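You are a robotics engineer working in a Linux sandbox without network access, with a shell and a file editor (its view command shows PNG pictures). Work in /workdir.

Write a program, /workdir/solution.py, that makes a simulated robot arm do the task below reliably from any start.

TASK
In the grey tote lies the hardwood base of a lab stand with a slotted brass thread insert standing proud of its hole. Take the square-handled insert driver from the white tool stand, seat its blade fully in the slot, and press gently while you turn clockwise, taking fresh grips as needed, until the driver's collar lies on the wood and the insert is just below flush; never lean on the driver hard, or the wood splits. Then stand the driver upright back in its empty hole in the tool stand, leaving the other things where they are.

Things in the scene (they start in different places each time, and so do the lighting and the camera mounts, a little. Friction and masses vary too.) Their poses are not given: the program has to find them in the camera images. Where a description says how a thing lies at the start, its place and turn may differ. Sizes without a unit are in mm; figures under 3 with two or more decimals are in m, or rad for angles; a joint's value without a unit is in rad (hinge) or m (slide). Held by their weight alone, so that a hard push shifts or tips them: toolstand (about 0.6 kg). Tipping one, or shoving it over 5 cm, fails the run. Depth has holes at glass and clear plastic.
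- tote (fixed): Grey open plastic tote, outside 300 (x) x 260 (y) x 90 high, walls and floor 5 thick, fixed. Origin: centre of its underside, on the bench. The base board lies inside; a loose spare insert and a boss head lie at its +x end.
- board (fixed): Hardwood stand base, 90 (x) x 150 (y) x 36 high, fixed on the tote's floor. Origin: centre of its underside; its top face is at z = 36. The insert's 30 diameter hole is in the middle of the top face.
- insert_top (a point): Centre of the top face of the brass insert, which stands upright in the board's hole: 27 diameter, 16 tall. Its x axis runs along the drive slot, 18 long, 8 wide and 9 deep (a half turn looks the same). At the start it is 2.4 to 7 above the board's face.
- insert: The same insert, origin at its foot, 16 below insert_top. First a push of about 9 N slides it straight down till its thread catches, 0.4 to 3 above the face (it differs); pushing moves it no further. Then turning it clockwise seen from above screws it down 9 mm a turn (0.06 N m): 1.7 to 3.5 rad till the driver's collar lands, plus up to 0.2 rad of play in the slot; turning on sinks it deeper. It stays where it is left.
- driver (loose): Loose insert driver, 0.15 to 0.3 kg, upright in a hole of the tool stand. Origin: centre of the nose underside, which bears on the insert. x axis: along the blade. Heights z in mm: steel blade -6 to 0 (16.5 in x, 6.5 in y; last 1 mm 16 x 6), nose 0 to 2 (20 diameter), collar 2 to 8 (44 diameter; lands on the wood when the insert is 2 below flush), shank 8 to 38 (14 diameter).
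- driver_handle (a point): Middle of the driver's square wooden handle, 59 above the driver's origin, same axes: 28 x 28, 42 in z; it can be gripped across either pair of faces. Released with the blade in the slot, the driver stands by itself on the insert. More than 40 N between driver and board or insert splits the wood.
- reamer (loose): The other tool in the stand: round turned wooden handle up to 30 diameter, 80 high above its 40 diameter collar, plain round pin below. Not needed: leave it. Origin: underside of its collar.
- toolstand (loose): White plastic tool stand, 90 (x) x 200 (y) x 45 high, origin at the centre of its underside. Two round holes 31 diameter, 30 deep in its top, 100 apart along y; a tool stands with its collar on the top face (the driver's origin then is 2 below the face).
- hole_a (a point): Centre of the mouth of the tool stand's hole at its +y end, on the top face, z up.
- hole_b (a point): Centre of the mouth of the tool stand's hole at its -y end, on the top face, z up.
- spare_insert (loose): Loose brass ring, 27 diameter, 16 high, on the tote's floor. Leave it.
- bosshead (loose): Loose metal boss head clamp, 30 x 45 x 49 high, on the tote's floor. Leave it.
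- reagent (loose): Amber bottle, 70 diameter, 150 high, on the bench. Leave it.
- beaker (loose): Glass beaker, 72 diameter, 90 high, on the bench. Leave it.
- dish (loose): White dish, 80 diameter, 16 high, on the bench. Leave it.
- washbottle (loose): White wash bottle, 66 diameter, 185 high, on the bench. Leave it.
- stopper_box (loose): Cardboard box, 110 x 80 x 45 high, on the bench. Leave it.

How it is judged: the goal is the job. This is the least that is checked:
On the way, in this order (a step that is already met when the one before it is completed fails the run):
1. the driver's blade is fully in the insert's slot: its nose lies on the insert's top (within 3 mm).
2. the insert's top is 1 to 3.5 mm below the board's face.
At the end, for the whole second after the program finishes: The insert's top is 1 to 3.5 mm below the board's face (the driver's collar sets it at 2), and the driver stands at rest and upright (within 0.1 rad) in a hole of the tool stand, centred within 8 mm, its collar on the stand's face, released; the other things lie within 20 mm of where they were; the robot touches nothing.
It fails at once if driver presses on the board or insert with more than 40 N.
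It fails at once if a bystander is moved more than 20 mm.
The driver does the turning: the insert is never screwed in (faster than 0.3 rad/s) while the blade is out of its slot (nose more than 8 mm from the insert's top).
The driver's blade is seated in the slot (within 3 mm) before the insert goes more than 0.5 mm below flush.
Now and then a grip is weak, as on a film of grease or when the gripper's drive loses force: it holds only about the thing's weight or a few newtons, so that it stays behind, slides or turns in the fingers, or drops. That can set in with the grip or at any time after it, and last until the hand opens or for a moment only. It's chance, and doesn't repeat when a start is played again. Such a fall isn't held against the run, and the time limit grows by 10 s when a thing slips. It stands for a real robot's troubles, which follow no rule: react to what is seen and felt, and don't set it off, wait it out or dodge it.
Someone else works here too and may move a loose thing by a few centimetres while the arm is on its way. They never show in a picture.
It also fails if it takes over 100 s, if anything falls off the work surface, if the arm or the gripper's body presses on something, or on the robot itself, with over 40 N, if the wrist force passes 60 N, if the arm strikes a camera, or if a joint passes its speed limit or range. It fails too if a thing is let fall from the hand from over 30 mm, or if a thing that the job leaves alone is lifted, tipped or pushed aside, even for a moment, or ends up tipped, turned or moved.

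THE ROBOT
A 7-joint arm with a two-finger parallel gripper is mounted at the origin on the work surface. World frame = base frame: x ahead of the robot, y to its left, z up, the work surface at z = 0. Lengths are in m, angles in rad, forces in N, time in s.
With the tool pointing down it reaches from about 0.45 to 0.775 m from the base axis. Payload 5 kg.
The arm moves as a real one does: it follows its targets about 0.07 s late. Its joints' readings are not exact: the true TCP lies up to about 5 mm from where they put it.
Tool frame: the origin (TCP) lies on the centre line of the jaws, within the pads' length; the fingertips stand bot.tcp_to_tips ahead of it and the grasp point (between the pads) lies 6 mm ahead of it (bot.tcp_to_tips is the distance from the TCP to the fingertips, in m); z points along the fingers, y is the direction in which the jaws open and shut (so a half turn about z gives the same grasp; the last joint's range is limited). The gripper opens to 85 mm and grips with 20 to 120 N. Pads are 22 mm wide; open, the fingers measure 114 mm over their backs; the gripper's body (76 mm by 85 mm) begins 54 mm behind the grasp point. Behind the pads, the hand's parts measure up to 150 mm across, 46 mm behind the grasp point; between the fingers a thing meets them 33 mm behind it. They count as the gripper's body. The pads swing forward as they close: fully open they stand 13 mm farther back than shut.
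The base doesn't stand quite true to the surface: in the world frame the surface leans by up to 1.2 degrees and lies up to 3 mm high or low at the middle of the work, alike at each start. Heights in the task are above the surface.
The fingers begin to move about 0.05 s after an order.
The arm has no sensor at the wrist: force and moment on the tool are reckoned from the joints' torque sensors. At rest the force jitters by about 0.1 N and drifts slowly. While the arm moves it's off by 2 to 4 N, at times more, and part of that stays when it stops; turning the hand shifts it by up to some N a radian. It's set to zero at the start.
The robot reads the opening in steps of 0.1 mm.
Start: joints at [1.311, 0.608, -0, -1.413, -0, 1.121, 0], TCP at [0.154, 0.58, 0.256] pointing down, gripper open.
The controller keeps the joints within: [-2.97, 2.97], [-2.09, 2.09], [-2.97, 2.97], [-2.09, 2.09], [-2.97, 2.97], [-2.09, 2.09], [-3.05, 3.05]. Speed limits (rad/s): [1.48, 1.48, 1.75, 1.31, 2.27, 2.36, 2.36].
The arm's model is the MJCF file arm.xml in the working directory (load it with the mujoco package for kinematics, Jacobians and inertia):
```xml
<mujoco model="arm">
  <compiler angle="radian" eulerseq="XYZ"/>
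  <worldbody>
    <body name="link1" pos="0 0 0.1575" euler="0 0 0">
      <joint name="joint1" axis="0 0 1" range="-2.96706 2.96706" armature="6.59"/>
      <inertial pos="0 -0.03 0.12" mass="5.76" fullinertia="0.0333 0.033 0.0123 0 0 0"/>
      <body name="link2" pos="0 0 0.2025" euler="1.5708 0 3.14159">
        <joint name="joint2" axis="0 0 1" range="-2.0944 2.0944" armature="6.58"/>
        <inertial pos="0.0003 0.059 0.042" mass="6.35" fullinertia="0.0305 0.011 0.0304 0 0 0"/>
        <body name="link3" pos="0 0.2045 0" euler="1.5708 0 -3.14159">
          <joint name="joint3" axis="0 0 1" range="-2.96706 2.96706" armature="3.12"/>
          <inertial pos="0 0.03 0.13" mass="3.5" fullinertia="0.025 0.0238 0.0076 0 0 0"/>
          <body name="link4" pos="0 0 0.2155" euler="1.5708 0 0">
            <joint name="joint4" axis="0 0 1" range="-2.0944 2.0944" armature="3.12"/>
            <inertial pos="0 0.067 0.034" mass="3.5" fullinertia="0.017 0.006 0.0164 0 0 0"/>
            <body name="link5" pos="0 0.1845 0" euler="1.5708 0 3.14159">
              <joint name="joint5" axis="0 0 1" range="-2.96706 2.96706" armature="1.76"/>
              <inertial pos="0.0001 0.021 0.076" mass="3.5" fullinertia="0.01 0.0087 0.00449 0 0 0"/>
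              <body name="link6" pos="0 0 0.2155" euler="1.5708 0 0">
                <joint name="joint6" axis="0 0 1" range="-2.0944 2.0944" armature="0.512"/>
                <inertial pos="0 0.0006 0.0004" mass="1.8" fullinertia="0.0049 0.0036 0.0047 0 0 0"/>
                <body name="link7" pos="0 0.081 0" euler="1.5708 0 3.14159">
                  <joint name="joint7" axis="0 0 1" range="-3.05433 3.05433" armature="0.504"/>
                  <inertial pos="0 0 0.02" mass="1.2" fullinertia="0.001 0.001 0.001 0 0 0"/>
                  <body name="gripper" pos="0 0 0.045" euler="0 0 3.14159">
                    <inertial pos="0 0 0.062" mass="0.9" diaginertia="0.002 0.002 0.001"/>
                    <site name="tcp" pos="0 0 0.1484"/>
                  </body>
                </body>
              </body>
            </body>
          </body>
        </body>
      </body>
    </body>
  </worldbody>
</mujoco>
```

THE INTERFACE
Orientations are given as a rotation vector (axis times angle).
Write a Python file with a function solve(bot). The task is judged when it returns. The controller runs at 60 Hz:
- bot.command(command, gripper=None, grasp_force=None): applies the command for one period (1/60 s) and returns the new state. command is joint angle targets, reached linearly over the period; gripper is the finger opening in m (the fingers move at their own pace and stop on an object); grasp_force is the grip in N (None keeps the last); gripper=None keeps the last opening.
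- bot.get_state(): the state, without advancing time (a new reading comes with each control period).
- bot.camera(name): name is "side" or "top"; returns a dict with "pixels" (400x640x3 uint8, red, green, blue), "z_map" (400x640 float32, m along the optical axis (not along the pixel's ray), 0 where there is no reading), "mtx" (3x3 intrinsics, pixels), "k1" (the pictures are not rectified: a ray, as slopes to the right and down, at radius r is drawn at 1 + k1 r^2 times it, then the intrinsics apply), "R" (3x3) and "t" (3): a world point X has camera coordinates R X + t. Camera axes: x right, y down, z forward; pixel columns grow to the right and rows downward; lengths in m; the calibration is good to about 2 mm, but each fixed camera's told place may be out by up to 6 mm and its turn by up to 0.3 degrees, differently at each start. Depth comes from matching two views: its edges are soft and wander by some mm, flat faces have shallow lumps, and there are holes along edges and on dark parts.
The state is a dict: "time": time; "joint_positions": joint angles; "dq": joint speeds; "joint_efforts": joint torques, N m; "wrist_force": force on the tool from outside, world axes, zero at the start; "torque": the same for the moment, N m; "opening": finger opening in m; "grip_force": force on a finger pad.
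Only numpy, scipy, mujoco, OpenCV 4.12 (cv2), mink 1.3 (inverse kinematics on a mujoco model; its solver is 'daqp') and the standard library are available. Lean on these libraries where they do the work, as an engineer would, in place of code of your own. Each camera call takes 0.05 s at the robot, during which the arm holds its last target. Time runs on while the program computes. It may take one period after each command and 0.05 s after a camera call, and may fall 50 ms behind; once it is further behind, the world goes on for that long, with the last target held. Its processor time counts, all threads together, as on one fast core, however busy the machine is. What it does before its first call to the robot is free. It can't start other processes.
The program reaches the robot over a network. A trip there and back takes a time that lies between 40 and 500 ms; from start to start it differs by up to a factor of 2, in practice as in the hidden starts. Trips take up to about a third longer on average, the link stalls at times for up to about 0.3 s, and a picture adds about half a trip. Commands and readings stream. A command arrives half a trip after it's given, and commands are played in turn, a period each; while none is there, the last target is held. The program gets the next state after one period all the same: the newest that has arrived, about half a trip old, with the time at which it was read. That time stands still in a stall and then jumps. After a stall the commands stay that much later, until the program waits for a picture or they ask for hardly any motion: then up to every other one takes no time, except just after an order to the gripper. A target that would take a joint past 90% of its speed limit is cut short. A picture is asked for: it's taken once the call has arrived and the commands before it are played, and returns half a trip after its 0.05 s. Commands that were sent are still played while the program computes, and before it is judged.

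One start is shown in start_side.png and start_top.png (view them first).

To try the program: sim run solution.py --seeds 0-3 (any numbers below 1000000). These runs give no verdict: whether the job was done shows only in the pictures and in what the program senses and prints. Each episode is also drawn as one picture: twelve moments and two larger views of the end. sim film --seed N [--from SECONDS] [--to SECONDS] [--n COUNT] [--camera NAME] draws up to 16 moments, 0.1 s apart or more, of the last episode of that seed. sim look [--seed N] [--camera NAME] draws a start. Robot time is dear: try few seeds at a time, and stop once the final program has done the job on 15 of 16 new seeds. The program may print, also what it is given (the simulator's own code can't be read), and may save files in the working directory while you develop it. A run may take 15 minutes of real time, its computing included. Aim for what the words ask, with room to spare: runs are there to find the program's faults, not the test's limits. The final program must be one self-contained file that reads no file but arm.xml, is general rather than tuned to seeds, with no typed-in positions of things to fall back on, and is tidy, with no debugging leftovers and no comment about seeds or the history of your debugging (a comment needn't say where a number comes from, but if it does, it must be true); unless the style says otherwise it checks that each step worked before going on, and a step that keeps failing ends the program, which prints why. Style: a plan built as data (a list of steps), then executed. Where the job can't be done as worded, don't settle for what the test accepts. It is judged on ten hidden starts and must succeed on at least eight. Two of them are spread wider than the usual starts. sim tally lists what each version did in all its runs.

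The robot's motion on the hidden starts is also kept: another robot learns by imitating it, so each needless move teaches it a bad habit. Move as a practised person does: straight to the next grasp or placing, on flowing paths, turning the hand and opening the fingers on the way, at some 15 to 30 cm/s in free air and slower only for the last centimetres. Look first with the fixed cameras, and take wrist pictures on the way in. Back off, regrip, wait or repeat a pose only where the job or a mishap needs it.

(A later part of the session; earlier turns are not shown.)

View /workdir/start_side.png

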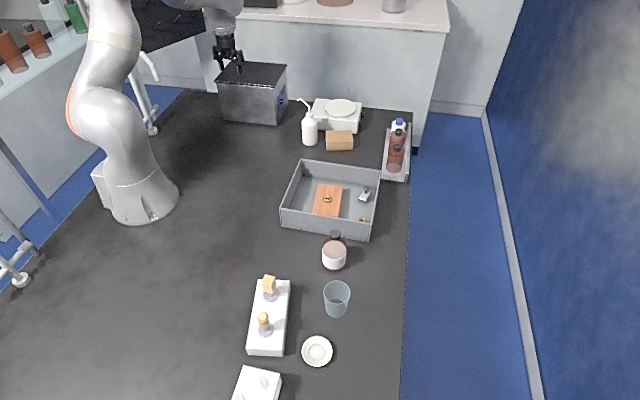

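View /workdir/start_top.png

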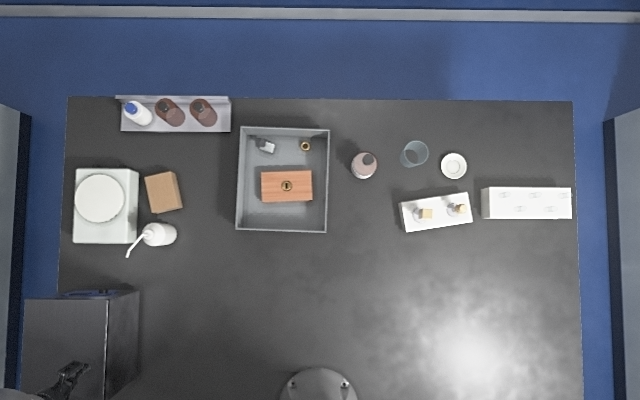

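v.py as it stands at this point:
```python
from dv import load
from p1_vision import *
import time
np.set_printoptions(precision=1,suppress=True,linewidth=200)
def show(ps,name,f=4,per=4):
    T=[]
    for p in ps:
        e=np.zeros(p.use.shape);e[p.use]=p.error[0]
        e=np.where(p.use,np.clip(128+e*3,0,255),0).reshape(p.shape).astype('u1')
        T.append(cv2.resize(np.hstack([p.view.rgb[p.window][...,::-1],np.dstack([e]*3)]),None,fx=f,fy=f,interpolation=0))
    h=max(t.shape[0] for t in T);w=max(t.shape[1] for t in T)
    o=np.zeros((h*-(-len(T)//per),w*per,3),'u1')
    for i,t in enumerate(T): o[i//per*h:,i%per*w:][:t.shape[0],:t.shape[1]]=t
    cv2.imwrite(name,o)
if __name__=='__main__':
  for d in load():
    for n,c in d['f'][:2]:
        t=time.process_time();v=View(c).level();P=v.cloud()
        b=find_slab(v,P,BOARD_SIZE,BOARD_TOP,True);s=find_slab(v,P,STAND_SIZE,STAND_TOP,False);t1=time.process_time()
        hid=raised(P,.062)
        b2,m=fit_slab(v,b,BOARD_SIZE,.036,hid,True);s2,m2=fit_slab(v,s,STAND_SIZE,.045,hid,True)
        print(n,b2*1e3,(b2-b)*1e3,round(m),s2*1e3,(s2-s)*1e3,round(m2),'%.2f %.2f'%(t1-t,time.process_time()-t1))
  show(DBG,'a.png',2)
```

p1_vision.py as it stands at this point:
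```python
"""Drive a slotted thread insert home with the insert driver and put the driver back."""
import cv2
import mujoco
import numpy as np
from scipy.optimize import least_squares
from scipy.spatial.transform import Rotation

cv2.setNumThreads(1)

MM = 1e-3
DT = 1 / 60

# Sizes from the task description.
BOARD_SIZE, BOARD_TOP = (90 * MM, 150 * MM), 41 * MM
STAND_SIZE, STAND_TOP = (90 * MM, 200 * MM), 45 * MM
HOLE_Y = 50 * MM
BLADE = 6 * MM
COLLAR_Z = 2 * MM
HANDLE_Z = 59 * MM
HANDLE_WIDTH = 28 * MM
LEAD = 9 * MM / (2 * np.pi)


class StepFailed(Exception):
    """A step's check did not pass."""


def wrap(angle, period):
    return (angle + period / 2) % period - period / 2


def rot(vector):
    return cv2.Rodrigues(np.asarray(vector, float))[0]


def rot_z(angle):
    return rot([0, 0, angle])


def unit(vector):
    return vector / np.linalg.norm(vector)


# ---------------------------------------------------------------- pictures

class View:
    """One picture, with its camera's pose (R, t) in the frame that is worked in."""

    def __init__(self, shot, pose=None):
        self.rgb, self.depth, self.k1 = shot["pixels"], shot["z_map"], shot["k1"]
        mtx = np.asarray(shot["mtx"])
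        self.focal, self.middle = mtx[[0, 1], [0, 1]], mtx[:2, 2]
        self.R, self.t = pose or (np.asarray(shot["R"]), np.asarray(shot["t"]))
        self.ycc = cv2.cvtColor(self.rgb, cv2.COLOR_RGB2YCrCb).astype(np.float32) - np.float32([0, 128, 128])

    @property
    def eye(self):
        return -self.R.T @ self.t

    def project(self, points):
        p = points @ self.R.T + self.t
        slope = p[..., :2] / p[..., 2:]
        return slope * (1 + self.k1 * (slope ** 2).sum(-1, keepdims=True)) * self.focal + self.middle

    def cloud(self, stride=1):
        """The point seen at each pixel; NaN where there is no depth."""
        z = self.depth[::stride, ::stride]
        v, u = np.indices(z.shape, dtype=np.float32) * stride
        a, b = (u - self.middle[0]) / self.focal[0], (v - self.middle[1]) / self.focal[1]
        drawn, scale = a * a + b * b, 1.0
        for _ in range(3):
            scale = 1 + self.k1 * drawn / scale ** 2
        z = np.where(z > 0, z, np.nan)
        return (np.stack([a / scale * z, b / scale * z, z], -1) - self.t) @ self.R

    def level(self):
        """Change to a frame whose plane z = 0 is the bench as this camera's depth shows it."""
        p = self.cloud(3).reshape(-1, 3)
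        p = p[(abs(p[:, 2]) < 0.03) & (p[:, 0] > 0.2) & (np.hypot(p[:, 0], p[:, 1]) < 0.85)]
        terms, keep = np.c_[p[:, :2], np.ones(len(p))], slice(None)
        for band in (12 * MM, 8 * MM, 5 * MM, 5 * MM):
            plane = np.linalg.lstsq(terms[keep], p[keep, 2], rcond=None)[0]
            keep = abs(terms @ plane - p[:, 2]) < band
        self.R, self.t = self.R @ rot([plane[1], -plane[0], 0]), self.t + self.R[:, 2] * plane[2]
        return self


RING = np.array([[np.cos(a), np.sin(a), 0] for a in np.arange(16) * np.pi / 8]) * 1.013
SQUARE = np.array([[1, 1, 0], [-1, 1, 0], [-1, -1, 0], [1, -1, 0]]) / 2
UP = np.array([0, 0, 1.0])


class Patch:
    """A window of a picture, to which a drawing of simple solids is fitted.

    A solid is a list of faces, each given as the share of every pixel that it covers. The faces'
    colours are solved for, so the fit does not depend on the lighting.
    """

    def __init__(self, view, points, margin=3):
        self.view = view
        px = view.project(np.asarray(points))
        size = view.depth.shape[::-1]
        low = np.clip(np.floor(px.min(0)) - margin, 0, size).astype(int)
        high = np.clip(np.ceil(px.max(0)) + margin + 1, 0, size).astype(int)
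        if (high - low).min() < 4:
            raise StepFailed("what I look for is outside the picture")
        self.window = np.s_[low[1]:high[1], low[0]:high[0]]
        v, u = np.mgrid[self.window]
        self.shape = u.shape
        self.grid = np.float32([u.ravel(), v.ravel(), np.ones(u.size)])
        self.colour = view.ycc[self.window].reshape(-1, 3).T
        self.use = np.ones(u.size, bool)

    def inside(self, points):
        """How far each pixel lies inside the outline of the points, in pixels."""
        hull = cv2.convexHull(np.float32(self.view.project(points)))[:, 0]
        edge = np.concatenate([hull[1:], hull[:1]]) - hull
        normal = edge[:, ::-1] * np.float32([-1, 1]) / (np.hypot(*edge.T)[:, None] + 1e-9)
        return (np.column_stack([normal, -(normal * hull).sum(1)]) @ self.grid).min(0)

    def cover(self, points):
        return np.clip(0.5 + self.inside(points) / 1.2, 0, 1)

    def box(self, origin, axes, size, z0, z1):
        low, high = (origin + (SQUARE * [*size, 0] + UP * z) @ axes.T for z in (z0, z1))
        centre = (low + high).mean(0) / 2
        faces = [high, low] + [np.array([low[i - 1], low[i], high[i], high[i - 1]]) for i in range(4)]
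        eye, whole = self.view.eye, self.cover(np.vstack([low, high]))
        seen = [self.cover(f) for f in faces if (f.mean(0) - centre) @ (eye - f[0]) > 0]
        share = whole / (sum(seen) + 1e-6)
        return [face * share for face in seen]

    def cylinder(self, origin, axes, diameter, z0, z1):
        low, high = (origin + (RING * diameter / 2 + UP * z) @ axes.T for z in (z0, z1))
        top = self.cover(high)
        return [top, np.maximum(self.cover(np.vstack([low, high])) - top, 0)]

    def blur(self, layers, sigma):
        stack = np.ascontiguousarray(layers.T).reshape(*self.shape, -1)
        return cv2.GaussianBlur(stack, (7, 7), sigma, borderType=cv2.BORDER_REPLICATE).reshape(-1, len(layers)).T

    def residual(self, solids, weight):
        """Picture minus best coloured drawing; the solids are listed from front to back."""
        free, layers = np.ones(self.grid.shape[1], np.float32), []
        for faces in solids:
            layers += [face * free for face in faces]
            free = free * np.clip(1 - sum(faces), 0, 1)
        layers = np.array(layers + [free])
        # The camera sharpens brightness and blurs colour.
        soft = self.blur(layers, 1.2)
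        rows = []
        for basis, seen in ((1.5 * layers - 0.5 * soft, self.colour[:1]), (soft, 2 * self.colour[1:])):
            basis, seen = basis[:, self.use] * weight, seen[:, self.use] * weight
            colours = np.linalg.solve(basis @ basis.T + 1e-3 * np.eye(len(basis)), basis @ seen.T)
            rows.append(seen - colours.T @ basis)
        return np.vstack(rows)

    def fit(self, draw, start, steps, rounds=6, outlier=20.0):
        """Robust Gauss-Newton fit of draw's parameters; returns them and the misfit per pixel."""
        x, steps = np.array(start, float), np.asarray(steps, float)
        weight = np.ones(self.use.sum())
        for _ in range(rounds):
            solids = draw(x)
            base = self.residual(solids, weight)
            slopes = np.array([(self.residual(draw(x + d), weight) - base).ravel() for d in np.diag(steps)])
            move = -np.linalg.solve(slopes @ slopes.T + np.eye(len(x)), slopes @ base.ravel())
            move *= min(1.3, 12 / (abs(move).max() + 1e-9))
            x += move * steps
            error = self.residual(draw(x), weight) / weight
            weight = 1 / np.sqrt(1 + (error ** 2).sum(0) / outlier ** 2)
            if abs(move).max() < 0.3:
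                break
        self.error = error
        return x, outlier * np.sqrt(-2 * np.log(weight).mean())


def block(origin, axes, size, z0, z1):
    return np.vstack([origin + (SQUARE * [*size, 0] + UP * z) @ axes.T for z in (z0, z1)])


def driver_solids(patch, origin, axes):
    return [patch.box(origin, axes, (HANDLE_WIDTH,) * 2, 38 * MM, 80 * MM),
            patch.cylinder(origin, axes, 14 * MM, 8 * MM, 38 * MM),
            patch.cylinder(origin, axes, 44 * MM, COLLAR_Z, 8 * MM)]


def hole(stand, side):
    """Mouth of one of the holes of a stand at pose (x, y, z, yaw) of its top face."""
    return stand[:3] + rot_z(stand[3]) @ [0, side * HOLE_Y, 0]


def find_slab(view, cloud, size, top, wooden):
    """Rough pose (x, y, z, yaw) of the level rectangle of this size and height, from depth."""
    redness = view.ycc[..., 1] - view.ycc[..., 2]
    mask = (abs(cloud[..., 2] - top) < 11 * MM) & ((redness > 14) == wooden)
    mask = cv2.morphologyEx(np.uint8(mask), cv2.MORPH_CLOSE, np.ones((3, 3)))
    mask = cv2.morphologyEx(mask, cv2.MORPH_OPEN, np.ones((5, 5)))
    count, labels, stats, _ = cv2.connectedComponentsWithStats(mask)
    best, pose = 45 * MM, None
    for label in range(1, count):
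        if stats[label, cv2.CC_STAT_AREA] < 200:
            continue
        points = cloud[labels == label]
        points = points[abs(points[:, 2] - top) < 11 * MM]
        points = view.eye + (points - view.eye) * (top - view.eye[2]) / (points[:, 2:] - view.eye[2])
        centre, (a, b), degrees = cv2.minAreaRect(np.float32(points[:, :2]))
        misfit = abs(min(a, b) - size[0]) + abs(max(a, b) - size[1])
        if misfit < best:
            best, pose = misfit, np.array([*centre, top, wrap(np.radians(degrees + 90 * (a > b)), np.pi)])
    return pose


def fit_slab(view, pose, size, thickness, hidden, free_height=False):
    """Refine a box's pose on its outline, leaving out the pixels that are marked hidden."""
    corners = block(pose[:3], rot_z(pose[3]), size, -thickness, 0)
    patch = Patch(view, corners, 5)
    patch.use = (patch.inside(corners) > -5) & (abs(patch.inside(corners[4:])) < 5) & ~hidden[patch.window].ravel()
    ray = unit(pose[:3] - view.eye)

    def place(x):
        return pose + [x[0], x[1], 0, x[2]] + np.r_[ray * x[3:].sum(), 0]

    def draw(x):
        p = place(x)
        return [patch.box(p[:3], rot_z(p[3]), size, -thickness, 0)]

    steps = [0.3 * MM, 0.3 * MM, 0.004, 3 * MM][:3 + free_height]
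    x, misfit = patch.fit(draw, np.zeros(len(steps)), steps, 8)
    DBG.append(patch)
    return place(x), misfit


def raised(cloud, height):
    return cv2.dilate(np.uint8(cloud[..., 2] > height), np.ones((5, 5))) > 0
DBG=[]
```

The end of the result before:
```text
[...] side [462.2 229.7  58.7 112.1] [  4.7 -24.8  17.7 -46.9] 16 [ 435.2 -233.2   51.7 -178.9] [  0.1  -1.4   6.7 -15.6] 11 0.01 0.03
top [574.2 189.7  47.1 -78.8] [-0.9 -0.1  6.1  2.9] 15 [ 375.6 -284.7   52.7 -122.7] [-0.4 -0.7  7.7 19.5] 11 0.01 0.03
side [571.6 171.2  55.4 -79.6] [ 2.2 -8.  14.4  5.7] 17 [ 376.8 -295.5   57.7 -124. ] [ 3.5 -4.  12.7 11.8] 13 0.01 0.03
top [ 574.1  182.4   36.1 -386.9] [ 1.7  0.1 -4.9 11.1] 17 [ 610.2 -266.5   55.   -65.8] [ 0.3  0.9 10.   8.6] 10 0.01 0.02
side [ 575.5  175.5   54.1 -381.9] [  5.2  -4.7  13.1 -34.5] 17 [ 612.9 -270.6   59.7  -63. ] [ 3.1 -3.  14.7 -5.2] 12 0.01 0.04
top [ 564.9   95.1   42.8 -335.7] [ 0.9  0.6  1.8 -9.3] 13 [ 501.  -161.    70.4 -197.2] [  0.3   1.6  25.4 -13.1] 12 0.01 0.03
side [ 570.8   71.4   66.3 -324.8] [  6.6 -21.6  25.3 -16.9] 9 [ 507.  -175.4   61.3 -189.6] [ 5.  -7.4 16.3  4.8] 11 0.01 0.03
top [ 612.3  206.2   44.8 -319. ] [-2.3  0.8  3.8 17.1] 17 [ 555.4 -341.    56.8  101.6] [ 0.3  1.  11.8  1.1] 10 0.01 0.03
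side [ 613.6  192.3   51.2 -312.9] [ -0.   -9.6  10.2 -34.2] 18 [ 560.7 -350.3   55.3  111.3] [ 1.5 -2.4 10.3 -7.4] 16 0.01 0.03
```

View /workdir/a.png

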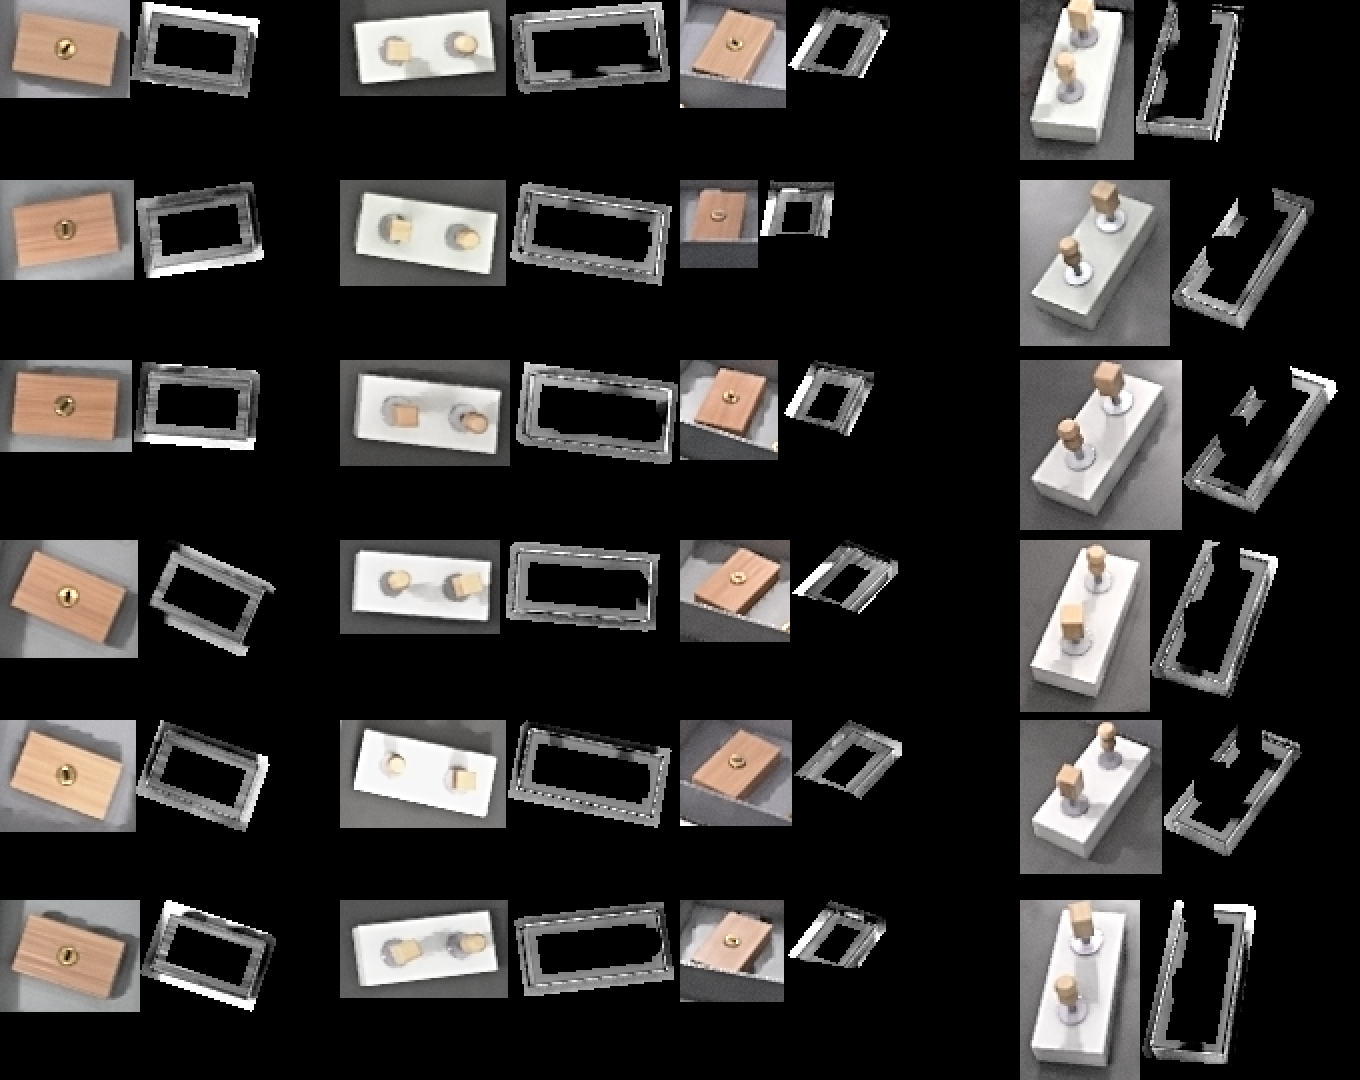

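```bash
cd /workdir; export OMP_NUM_THREADS=1 OPENBLAS_NUM_THREADS=1; cat > v2.py <<'E'
from v import *
for d in load():
    for n,c in d['f'][:2]:
        v=View(c).level();P=v.cloud()
        b=find_slab(v,P,BOARD_SIZE,BOARD_TOP,True);s=find_slab(v,P,STAND_SIZE,STAND_TOP,False)
        hid=raised(P,.062);y=v.ycc[...,0].copy();o=[]
        for g in (1,1.6,2.2):
            v.ycc[...,0]=255*(y/255)**g
            b2,m=fit_slab(v,b,BOARD_SIZE,.036,hid,True);s2,m2=fit_slab(v,s,STAND_SIZE,.045,hid,True)
            o+=[b2[2]*1e3,s2[2]*1e3,m2]
        print(n,np.array(o))
E
python v2.py
```

```text
top [47.2 58.3 12.2 44.8 53.3 12.5 42.  50.2 12.8]
side [49.6 56.4 13.  47.4 53.  13.6 47.5 49.5 14. ]
top [48.  61.5  9.1 45.8 58.2  9.9 43.8 55.9 10.6]
side [58.7 51.7 11.2 57.8 50.4 13.  50.6 49.1 13.7]
top [47.1 52.7 10.8 44.6 50.2 12.  42.9 48.6 12.7]
side [55.4 57.7 13.  49.2 56.2 14.7 45.6 54.8 15.6]
top [36.1 55.   9.7 30.3 54.2  9.8 28.9 53.4  9.9]
side [54.1 59.7 11.6 54.2 58.6 12.6 52.1 57.4 12.8]
top [42.8 70.4 12.3 40.6 67.7 12.5 39.2 63.9 12.2]
side [66.3 61.3 11.4 63.2 59.5 12.4 58.3 57.5 12.8]
top [44.8 56.8  9.7 42.9 53.9  9.4 40.5 51.2  9.2]
side [51.2 55.3 16.  44.8 52.9 16.9 41.7 51.1 16.9]
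```

```bash
cd /workdir; export OMP_NUM_THREADS=1 OPENBLAS_NUM_THREADS=1
python - <<'E'
s=open('p1_vision.py').read()
s=s[:s.index('def fit_slab')]
s=s.replace("self.colour = view.ycc[self.window].reshape(-1, 3).T\n","self.colour = view.ycc[self.window].reshape(-1, 3).T.copy()\n        self.colour[0] = 200 * (self.colour[0] / 255) ** 2\n")
s+='''def fit_stand(view, cloud, pose):
    """Refine the stand's pose on its outline, leaving out what stands in front of it."""
    corners = block(pose[:3], rot_z(pose[3]), STAND_SIZE, -STAND_TOP, 0)
    patch = Patch(view, corners, 5)
    hidden = cv2.dilate(np.uint8(cloud[patch.window][..., 2] > pose[2] + 17 * MM), np.ones((5, 5)))
    patch.use = (abs(patch.inside(corners[4:])) < 4.5) & (hidden.ravel() == 0)

    def draw(x):
        return [patch.box(np.r_[x[:2], pose[2]], rot_z(x[2]), STAND_SIZE, -STAND_TOP, 0)]

    x, _ = patch.fit(draw, pose[[0, 1, 3]], [0.3 * MM, 0.3 * MM, 0.004], 8)
    DBG.append(patch)
    return np.r_[x[:2], pose[2], x[2]]


def best_start(patch, draw, starts):
    weight = np.ones(patch.use.sum())
    return min(starts, key=lambda x: np.log1p((patch.residual(draw(x), weight) ** 2).sum(0) / 900).sum())


def fit_insert(view, face, yaw=None):
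    """Centre of the insert's top, its height over the board's face, and the slot's direction."""
    wide = Patch(view, face + RING * 28 * MM, 0)
    odd = np.linalg.norm((wide.colour.T - np.median(wide.colour, 1)) * [1, 4, 4], axis=1)
    odd = np.minimum(odd, 45) * (wide.inside(face + RING * 32 * MM) > 0)
    shifts = [np.array([x, y, 0]) * MM for x in range(-16, 17, 2) for y in range(-16, 17, 2)]
    odd = cv2.GaussianBlur(odd.reshape(wide.shape), (0, 0), 2.5, borderType=cv2.BORDER_CONSTANT)
    px = np.float32(view.project(face + np.array(shifts) + UP * 2 * MM) - wide.grid[:2, 0])
    face = face + shifts[cv2.remap(odd, px[None], None, cv2.INTER_LINEAR).argmax()]
    patch = Patch(view, face + RING * 21 * MM, 1)

    def draw(x):
        top, axes = np.r_[x[:2], face[2] + height], rot_z(x[2] if yaw is None else yaw)
        proud = height if yaw is None else x[2]
        foot = top - UP * proud
        disc, wall = patch.cylinder(foot, axes, 27 * MM, 0, proud)
        slot = patch.cover(top + SQUARE * [18 * MM, 8 * MM, 0] @ axes.T)
        ends = [patch.cover(top + (SQUARE * [4.4, 8, 0] + [s * 11.2, 0, 0]) * MM @ axes.T) for s in (-1, 1)]
        return [[slot, *ends, np.maximum(disc - slot - sum(ends), 0), wall],
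                [patch.cover(foot + RING * 15.5 * MM)]]

    height = 4.7 * MM
    if yaw is None:
        start = best_start(patch, draw, [np.r_[face[:2], a] for a in np.arange(12) * np.pi / 12])
    else:
        start = np.r_[face[:2], height]
    x, m = patch.fit(draw, start, [0.2 * MM, 0.2 * MM, 0.02 if yaw is None else 0.2 * MM], 10, 30)
    DBG.append(patch)
    return np.r_[x[:2], face[2] + height], x[2], m


def fit_standing_driver(view, mouth, yaws):
    """Origin, turn and misfit of the driver's drawing, stood in the hole with this mouth."""
    origin = mouth - UP * COLLAR_Z
    outline = np.vstack([origin + RING * 29 * MM + UP * z for z in (0, 80 * MM)])
    patch = Patch(view, outline, 0)
    patch.use = patch.inside(outline) > 0
    return patch, origin


def fit_tool(view, stand, side, yaws, square=True):
    patch, origin = fit_standing_driver(view, hole(stand, side), yaws)
    behind = [patch.box(stand[:3], rot_z(stand[3]), STAND_SIZE, -STAND_TOP, 0)]

    def draw(x):
        return driver_solids(patch, np.r_[x[:2], origin[2]], rot_z(x[2])) + behind

    start = best_start(patch, draw, [np.r_[origin[:2], yaw] for yaw in yaws])
    x, misfit = patch.fit(draw, start, [0.2 * MM, 0.2 * MM, 0.02], 8)
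    DBG.append(patch)
    return np.r_[x[:2], origin[2]], x[2], misfit
DBG=[]
'''
open('p1_vision.py','w').write(s)
E
cat > v2.py <<'E'
from v import *
A=[];B=[]
for d in load():
    for n,c in d['f'][:2]:
        t=time.process_time()
        v=View(c).level();P=v.cloud()
        s=fit_stand(v,P,find_slab(v,P,STAND_SIZE,STAND_TOP,False))
        if n=='top':
            b=find_slab(v,P,BOARD_SIZE,BOARD_TOP,True);i,yaw,m=fit_insert(v,b[:3]);a=yaw=wrap(yaw,np.pi);s0=s
        else: i,a,m=fit_insert(v,b[:3]+(s-s0)[:3],yaw)
        A.append(DBG[-1]);o=''
        for side in(1,-1):
            p,y,m2=fit_tool(v,s,side,np.arange(6)*np.pi/12);B.append(DBG[-1]);pt=DBG[-1]
            red=np.clip(((pt.colour[1]-pt.colour[2])-8)/25,0,1)[pt.use].sum()*(np.linalg.norm(p+[0,0,.07]-v.eye)/v.focal[0]*1e3)**2
            near=np.linalg.norm(P[...,:2]-p[:2],axis=-1)<.025
            o+=' | %s %.2f m%.1f A%d z%.0f'%((p-hole(s,side))[:2]*1e3,wrap(y-s[3],np.pi/2),m2,red,np.sort(P[near][:,2])[-20]*1e3)
        print(n[:3],s*1e3,i*1e3,'%.1f'%(a*1e3),o,'%.2f'%(time.process_time()-t))
show(A,'a.png',10,4);show(B,'b.png',5,4)
E
python v2.py
```

View /workdir/a.png

View /workdir/b.png

```text
top [ 506.9 -203.9   45.   118.4] [531.1  73.8  45.7] -761.3  | [-0.8 -2.5] -0.17 m11.9 A904 z123 | [-0.7 -0.7] -0.57 m14.5 A668 z123 0.12
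sid [ 508.4 -200.7   45.   122.9] [533.8  76.5  45.7] 5.0  | [-0.1 -0.9] -0.16 m12.8 A1475 z125 | [-1.3  0.8] 0.41 m16.9 A847 z124 0.12
top [ 426.9 -219.1   45.  -177.5] [450.8 264.5  45.7] 117.4  | [-0.2  1.4] 0.07 m12.1 A916 z124 | [1.6 0.8] 0.44 m13.1 A775 z124 0.11
sid [ 432.1 -229.4   45.  -178.9] [456.5 252.1  45.7] 5.3  | [-0.7  1.3] -0.01 m12.4 A1159 z124 | [0.3 2.1] -0.49 m17.0 A616 z122 0.10
top [ 374.7 -286.4   45.  -122.3] [575.4 191.   45.7] -741.5  | [-0.6 -2.3] 0.12 m11.9 A1202 z125 | [1.7 1.1] -0.07 m13.6 A874 z125 0.11
sid [ 370.6 -289.3   45.  -124.3] [568.1 186.1  45.7] 5.1  | [-1.2 -1.2] 0.17 m14.0 A1549 z125 | [-0.4  1.7] -0.68 m15.2 A943 z124 0.11
top [ 611.1 -268.8   45.   -66.5] [575.7 182.3  45.7] -12.0  | [-0.1 -0.7] 0.07 m14.5 A666 z121 | [ 0.3 -0.8] 0.30 m13.0 A1178 z121 0.09
sid [ 609.5 -263.9   45.   -58.7] [572.1 189.2  45.7] 6.2  | [-0.9 -0.6] 0.48 m16.8 A895 z124 | [ 1.2 -0.2] 0.32 m13.5 A1381 z123 0.09
top [ 501.2 -163.4   45.  -194. ] [565.3  95.   45.7] 335.0  | [3.6 1.8] -0.53 m12.3 A280 z122 | [ 0.3 -0.8] 0.13 m11.8 A732 z125 0.09
sid [ 501.4 -165.2   45.  -190.2] [563.4  98.   45.7] 6.5  | [ 1.6 -1.3] 0.65 m17.4 A689 z124 | [-1.2  0.4] 0.23 m13.9 A1231 z123 0.09
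top [ 555.9 -344.5   45.   102.6] [613.3 206.5  45.7] -286.2  | [-1.5  0.2] 0.30 m12.2 A907 z122 | [-0.4  2.7] -0.12 m16.1 A742 z124 0.11
sid [ 558.  -346.    45.   111.1] [611.4 202.4  45.7] 5.4  | [-2.   0.1] 0.30 m14.1 A984 z123 | [0.1 0.6] 0.67 m19.4 A684 z123 0.11
```

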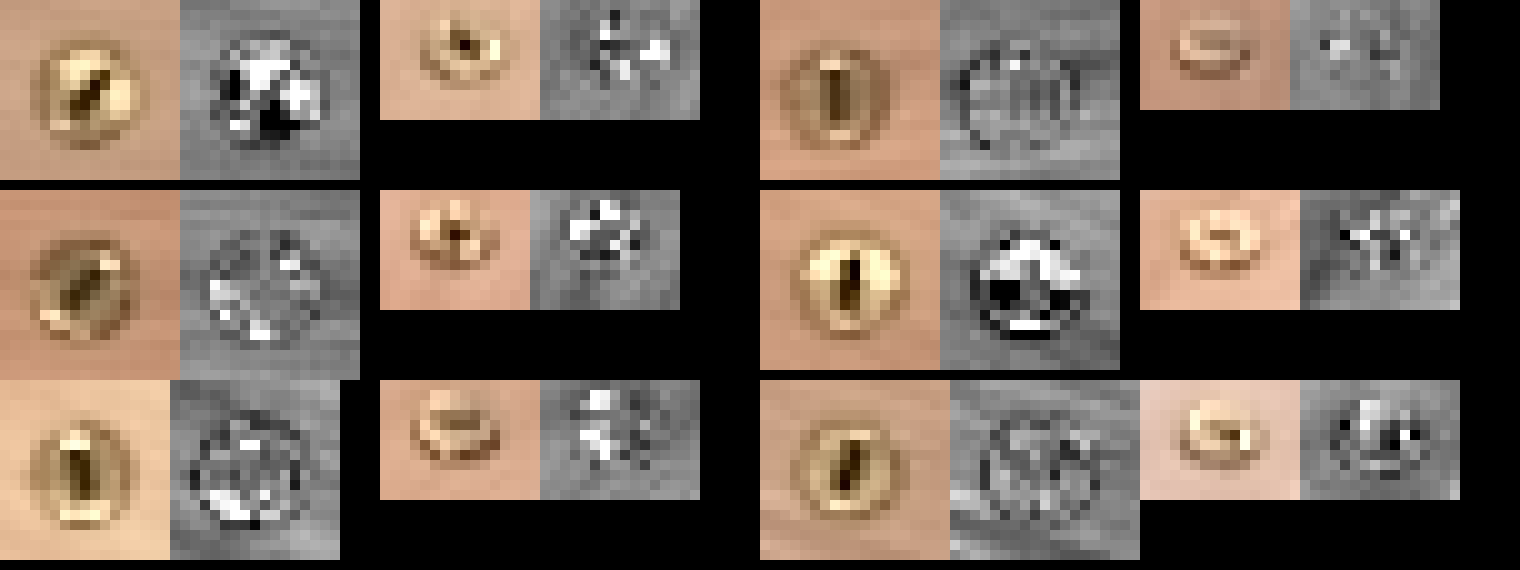

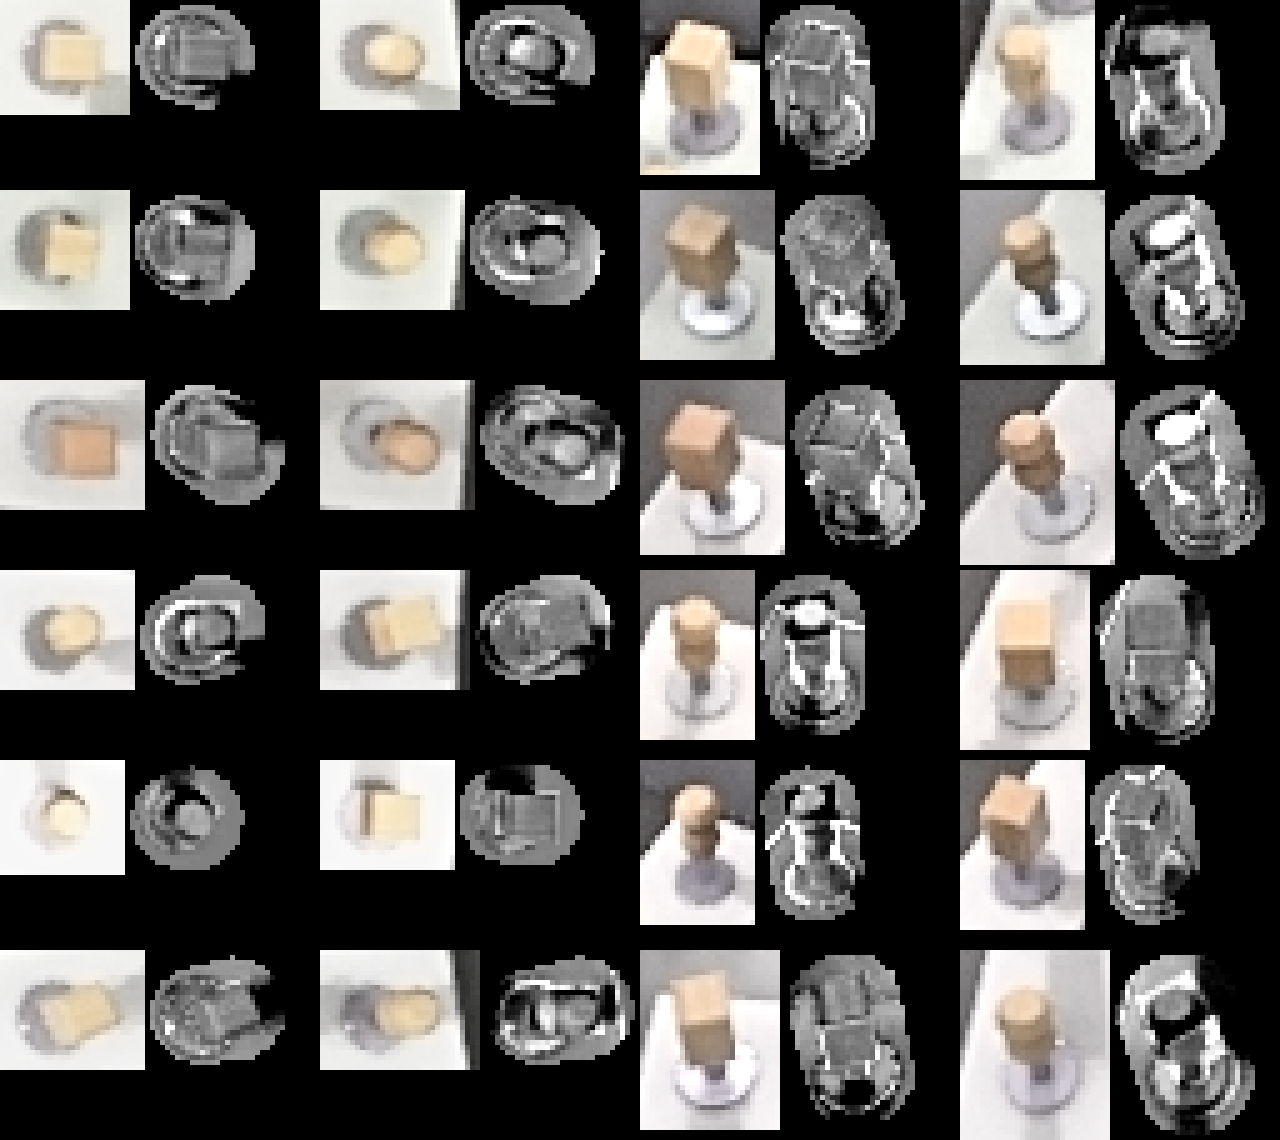

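```bash
cd /workdir; export OMP_NUM_THREADS=1 OPENBLAS_NUM_THREADS=1
sed -i 's/^        return self$/        self.plane = plane\n        return self/' p1_vision.py
cat > p2_arm.py <<'E'


# ---------------------------------------------------------------- the arm

class Arm:
    """Streams poses (x, y, z, yaw) of the downward hand, given in the bench's frame.

    The yaw is the direction in which the jaws shut.
    """

    FREE = [0, 1, 3, 4, 5, 6]  # the third joint stays put, which keeps the elbow up
    DOWN = np.array([[0, 1, 0], [1, 0, 0], [0, 0, -1.0]])

    def __init__(self, bot):
        self.bot = bot
        self.model = mujoco.MjModel.from_xml_path("arm.xml")
        self.data = mujoco.MjData(self.model)
        self.state = bot.get_state()
        self.q = np.array(self.state["joint_positions"])
        self.opening, self.squeeze = None, None

    def set_bench(self, plane):
        self.lean, self.shift = rot([plane[1], -plane[0], 0]), UP * plane[2]
        self.pose = self.pose_at(self.q)

    def kinematics(self, q):
        self.data.qpos[:] = q
        mujoco.mj_kinematics(self.model, self.data)
        return self.data.site_xpos[0], self.data.site_xmat[0].reshape(3, 3)

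    def pose_at(self, q):
        place, axes = self.kinematics(q)
        jaws, about = axes[:, 1] @ self.lean, q[0] - q[6] - np.pi / 2
        return np.r_[(place - self.shift) @ self.lean, about + wrap(np.arctan2(jaws[1], jaws[0]) - about, 2 * np.pi)]

    def joints_for(self, pose):
        goal, goal_axes = self.lean @ pose[:3] + self.shift, self.lean @ rot_z(pose[3]) @ self.DOWN
        q, jacobian = self.q.copy(), np.zeros((6, 7))
        for _ in range(3):
            place, axes = self.kinematics(q)
            mujoco.mj_comPos(self.model, self.data)
            mujoco.mj_jacSite(self.model, self.data, jacobian[:3], jacobian[3:], 0)
            error = np.r_[goal - place, Rotation.from_matrix(goal_axes @ axes.T).as_rotvec()]
            j = jacobian[:, self.FREE]
            q[self.FREE] += np.linalg.solve(j.T @ j + 1e-5 * np.eye(6), j.T @ error)
            q = np.clip(q, *(self.model.jnt_range + [0.015, -0.015]).T)
        return q

    def step(self, pose=None):
        if pose is not None:
            self.pose = np.array(pose, float)
            self.q = self.joints_for(self.pose)
        self.state = self.bot.command(self.q, self.opening, self.squeeze)
        self.opening = self.squeeze = None

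    def hold(self, seconds):
        for _ in range(round(seconds / DT)):
            self.step()

    def path(self, legs, blend):
        """Poses along straight legs (pose, speed), with corners and ends rounded over blend seconds."""
        poses, times = [self.pose], [0.0]
        for pose, speed in legs:
            change = pose - poses[-1]
            times.append(times[-1] + max(np.linalg.norm(change[:3]) / speed, abs(change[3]) / 1.3, 1e-4))
            poses.append(pose)
        window = np.hanning(round(blend / DT) + 2)[1:-1]
        clock = np.arange(1 - len(window), np.ceil(times[-1] / DT) + len(window)) * DT
        return np.array([np.convolve(np.interp(clock, times, column), window / window.sum(), "valid")
                         for column in np.array(poses).T]).T

    def move(self, legs, blend=0.5):
        for pose in self.path(legs, blend):
            self.step(pose)
E
cat > e1.py <<'E'
import pickle,time
def solve(bot):
    np.set_printoptions(precision=4,suppress=True)
    arm=Arm(bot);L=[];S=[];tag=['']
    st=arm.step
    def step(p=None):
        st(p);s=arm.state;L.append((tag[0],np.r_[s['time'],arm.pose,arm.pose_at(s['joint_positions']),s['wrist_force'],s['torque'],s['opening'],s['grip_force'],s['joint_efforts']]))
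    arm.step=step
    def snap(n):
        arm.hold(.1);S.append((n,arm.pose.copy(),bot.camera('side'),bot.camera('top')));tag[0]=n
    snap('start');R=[]
    for c in (S[0][3],S[0][2]):
        v=View(c).level();P=v.cloud();s=fit_stand(v,P,find_slab(v,P,STAND_SIZE,STAND_TOP,False))
        if not R:
            b=find_slab(v,P,BOARD_SIZE,BOARD_TOP,True);i,yaw,m=fit_insert(v,b[:3]);yaw=wrap(yaw,np.pi);s0=s
        else: i,a,m=fit_insert(v,b[:3]+(s-s0)[:3],yaw)
        R.append((v,s,i,[fit_tool(v,s,k,np.arange(6)*np.pi/12) for k in(1,-1)]))
    k=int(R[1][3][1][2]<R[1][3][0][2])
    pl=(R[0][0].plane+R[1][0].plane)/2;mid=pl@[.55,0,1];pl[2]+=np.clip(mid,-.003,.003)-mid
    arm.set_bench(pl);print(arm.pose)
    d=(R[0][3][k][0]+R[1][3][k][0])/2;dy=s[3]+np.mean([wrap(r[3][k][1]-s[3],np.pi/2) for r in R]);I=(R[0][2]+R[1][2])/2
    P=lambda p,z,y:np.r_[p[:2],z,y]
    g=.043+.059+.006
    try:
        arm.move([(np.r_[.5,.2,.256,0],.3),(P(d,.2,dy),.3),(P(d,.16,dy),.15)]);snap('hover')
        arm.move([(P(d,g,dy),.1)]);snap('down');arm.opening=0;arm.squeeze=60;arm.hold(1.2);snap('grip')
        arm.move([(P(d,.24,dy),.15),(P(I,.24,yaw),.3),(P(I,.041+.071+.014,yaw),.15)]);arm.hold(.5);snap('above')
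        f0=arm.state['wrist_force'][2]
        while arm.state['wrist_force'][2]-f0<15 and arm.pose[2]>.1: arm.step(arm.pose-[0,0,.003*DT,0])
        arm.hold(1);snap('press')
        arm.move([(arm.pose+[0,0,.002,0],.001),(arm.pose+[0,0,.02,0],.02)]);arm.hold(.5);snap('up')
        arm.move([(arm.pose-[0,0,0,3],.02)]);arm.hold(.5);snap('turned')
    finally: pickle.dump((L,S,[(r[0].R,r[0].t)+r[1:] for r in R],k),open('data/e1_%d.pkl'%(I[0]*1e4),'wb'))
E
cat p1_vision.py p2_arm.py e1.py > x.py; sim run x.py --seeds 0-2; ls data; python -c "import matplotlib"
```

```text
seed 0: stopped at 0.02 s: the program stopped with an error, or used up its computing time (0.02 s)
  peaks (forces smoothed over 0.04 s; joint_speed as a share of its limit): {'wrist_N': 0.01, 'joint_speed': 0.0}
  printed:
    Traceback (most recent call last):
      File "/workdir/x.py", line 372, in solve
        snap('start');R=[]
        ~~~~^^^^^^^^^
      File "/workdir/x.py", line 371, in snap
        arm.hold(.1);S.append((n,arm.pose.copy(),bot.camera('side'),bot.camera('top')));tag[0]=n
        ~~~~~~~~^^^^
      File "/workdir/x.py", line 345, in hold
        self.step()
        ~~~~~~~~~^^
      File "/workdir/x.py", line 368, in step
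        st(p);s=arm.state;L.append((tag[0],np.r_[s['time'],arm.pose,arm.pose_at(s['joint_positions']),s['wrist_force'],s['torque'],s['opening'],s['grip_force'],s['joint_efforts']]))
                                                           ^^^^^^^^
    AttributeError: 'Arm' object has no attribute 'pose'
seed 1: stopped at 0.02 s: the program stopped with an error, or used up its computing time (0.02 s)
  peaks (forces smoothed over 0.04 s; joint_speed as a share of its limit): {'wrist_N': 0.01, 'joint_speed': 0.0}
  printed:
    Traceback (most recent call last):
      File "/workdir/x.py", line 372, in solve
        snap('start');R=[]
        ~~~~^^^^^^^^^
      File "/workdir/x.py", line 371, in snap
        arm.hold(.1);S.append((n,arm.pose.copy(),bot.camera('side'),bot.camera('top')));tag[0]=n
        ~~~~~~~~^^^^
      File "/workdir/x.py", line 345, in hold
        self.step()
        ~~~~~~~~~^^
      File "/workdir/x.py", line 368, in step
        st(p);s=arm.state;L.append((tag[0],np.r_[s['time'],arm.pose,arm.pose_at(s['joint_positions']),s['wrist_force'],s['torque'],s['opening'],s['grip_force'],s['joint_efforts']]))
                                                           ^^^^^^^^
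    AttributeError: 'Arm' object has no attribute 'pose'
seed 2: stopped at 0.02 s: the program stopped with an error, or used up its computing time (0.02 s)
  peaks (forces smoothed over 0.04 s; joint_speed as a share of its limit): {'wrist_N': 0.01, 'joint_speed': 0.0}
  printed:
    Traceback (most recent call last):
      File "/workdir/x.py", line 372, in solve
        snap('start');R=[]
        ~~~~^^^^^^^^^
      File "/workdir/x.py", line 371, in snap
        arm.hold(.1);S.append((n,arm.pose.copy(),bot.camera('side'),bot.camera('top')));tag[0]=n
        ~~~~~~~~^^^^
      File "/workdir/x.py", line 345, in hold
        self.step()
        ~~~~~~~~~^^
      File "/workdir/x.py", line 368, in step
        st(p);s=arm.state;L.append((tag[0],np.r_[s['time'],arm.pose,arm.pose_at(s['joint_positions']),s['wrist_force'],s['torque'],s['opening'],s['grip_force'],s['joint_efforts']]))
                                                           ^^^^^^^^
    AttributeError: 'Arm' object has no attribute 'pose'
3 run
g_1799188527573.pkl
g_1799188527723.pkl
g_1799188527734.pkl
g_1799188527749.pkl
g_1799188531883.pkl
g_1799188532065.pkl
Traceback (most recent call last):
  File "<string>", line 1, in <module>
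    import matplotlib
ModuleNotFoundError: No module named 'matplotlib'
```

```bash
cd /workdir; export OMP_NUM_THREADS=1 OPENBLAS_NUM_THREADS=1
sed -i 's/^        self.opening, self.squeeze = None, None$/&\n        self.set_bench(np.zeros(3))/' p2_arm.py
cat p1_vision.py p2_arm.py e1.py > x.py
python - <<'E'
from x import *
class B:
    def get_state(s): return {'joint_positions':[1.311,.608,0,-1.413,0,1.121,0]}
    def command(s,*a): pass
a=Arm(B());print(a.pose,a.kinematics(a.q)[1].round(2))
a.move([(np.r_[.5,.2,.256,0],.3),(np.r_[.5,-.3,.11,0],.3)]);print(a.q,a.pose_at(a.q))
E
```

```text
[ 0.1541169   0.57981284  0.25627134 -0.25979391] [[ 0.26  0.97 -0.  ]
 [ 0.97 -0.26 -0.  ]
 [-0.   -0.   -1.  ]]
[-5.40417448e-01  7.73902098e-01  0.00000000e+00 -1.55830634e+00
 -4.11169805e-06  8.09381558e-01 -2.11121075e+00] [ 0.5  -0.3   0.11  0.  ]
```

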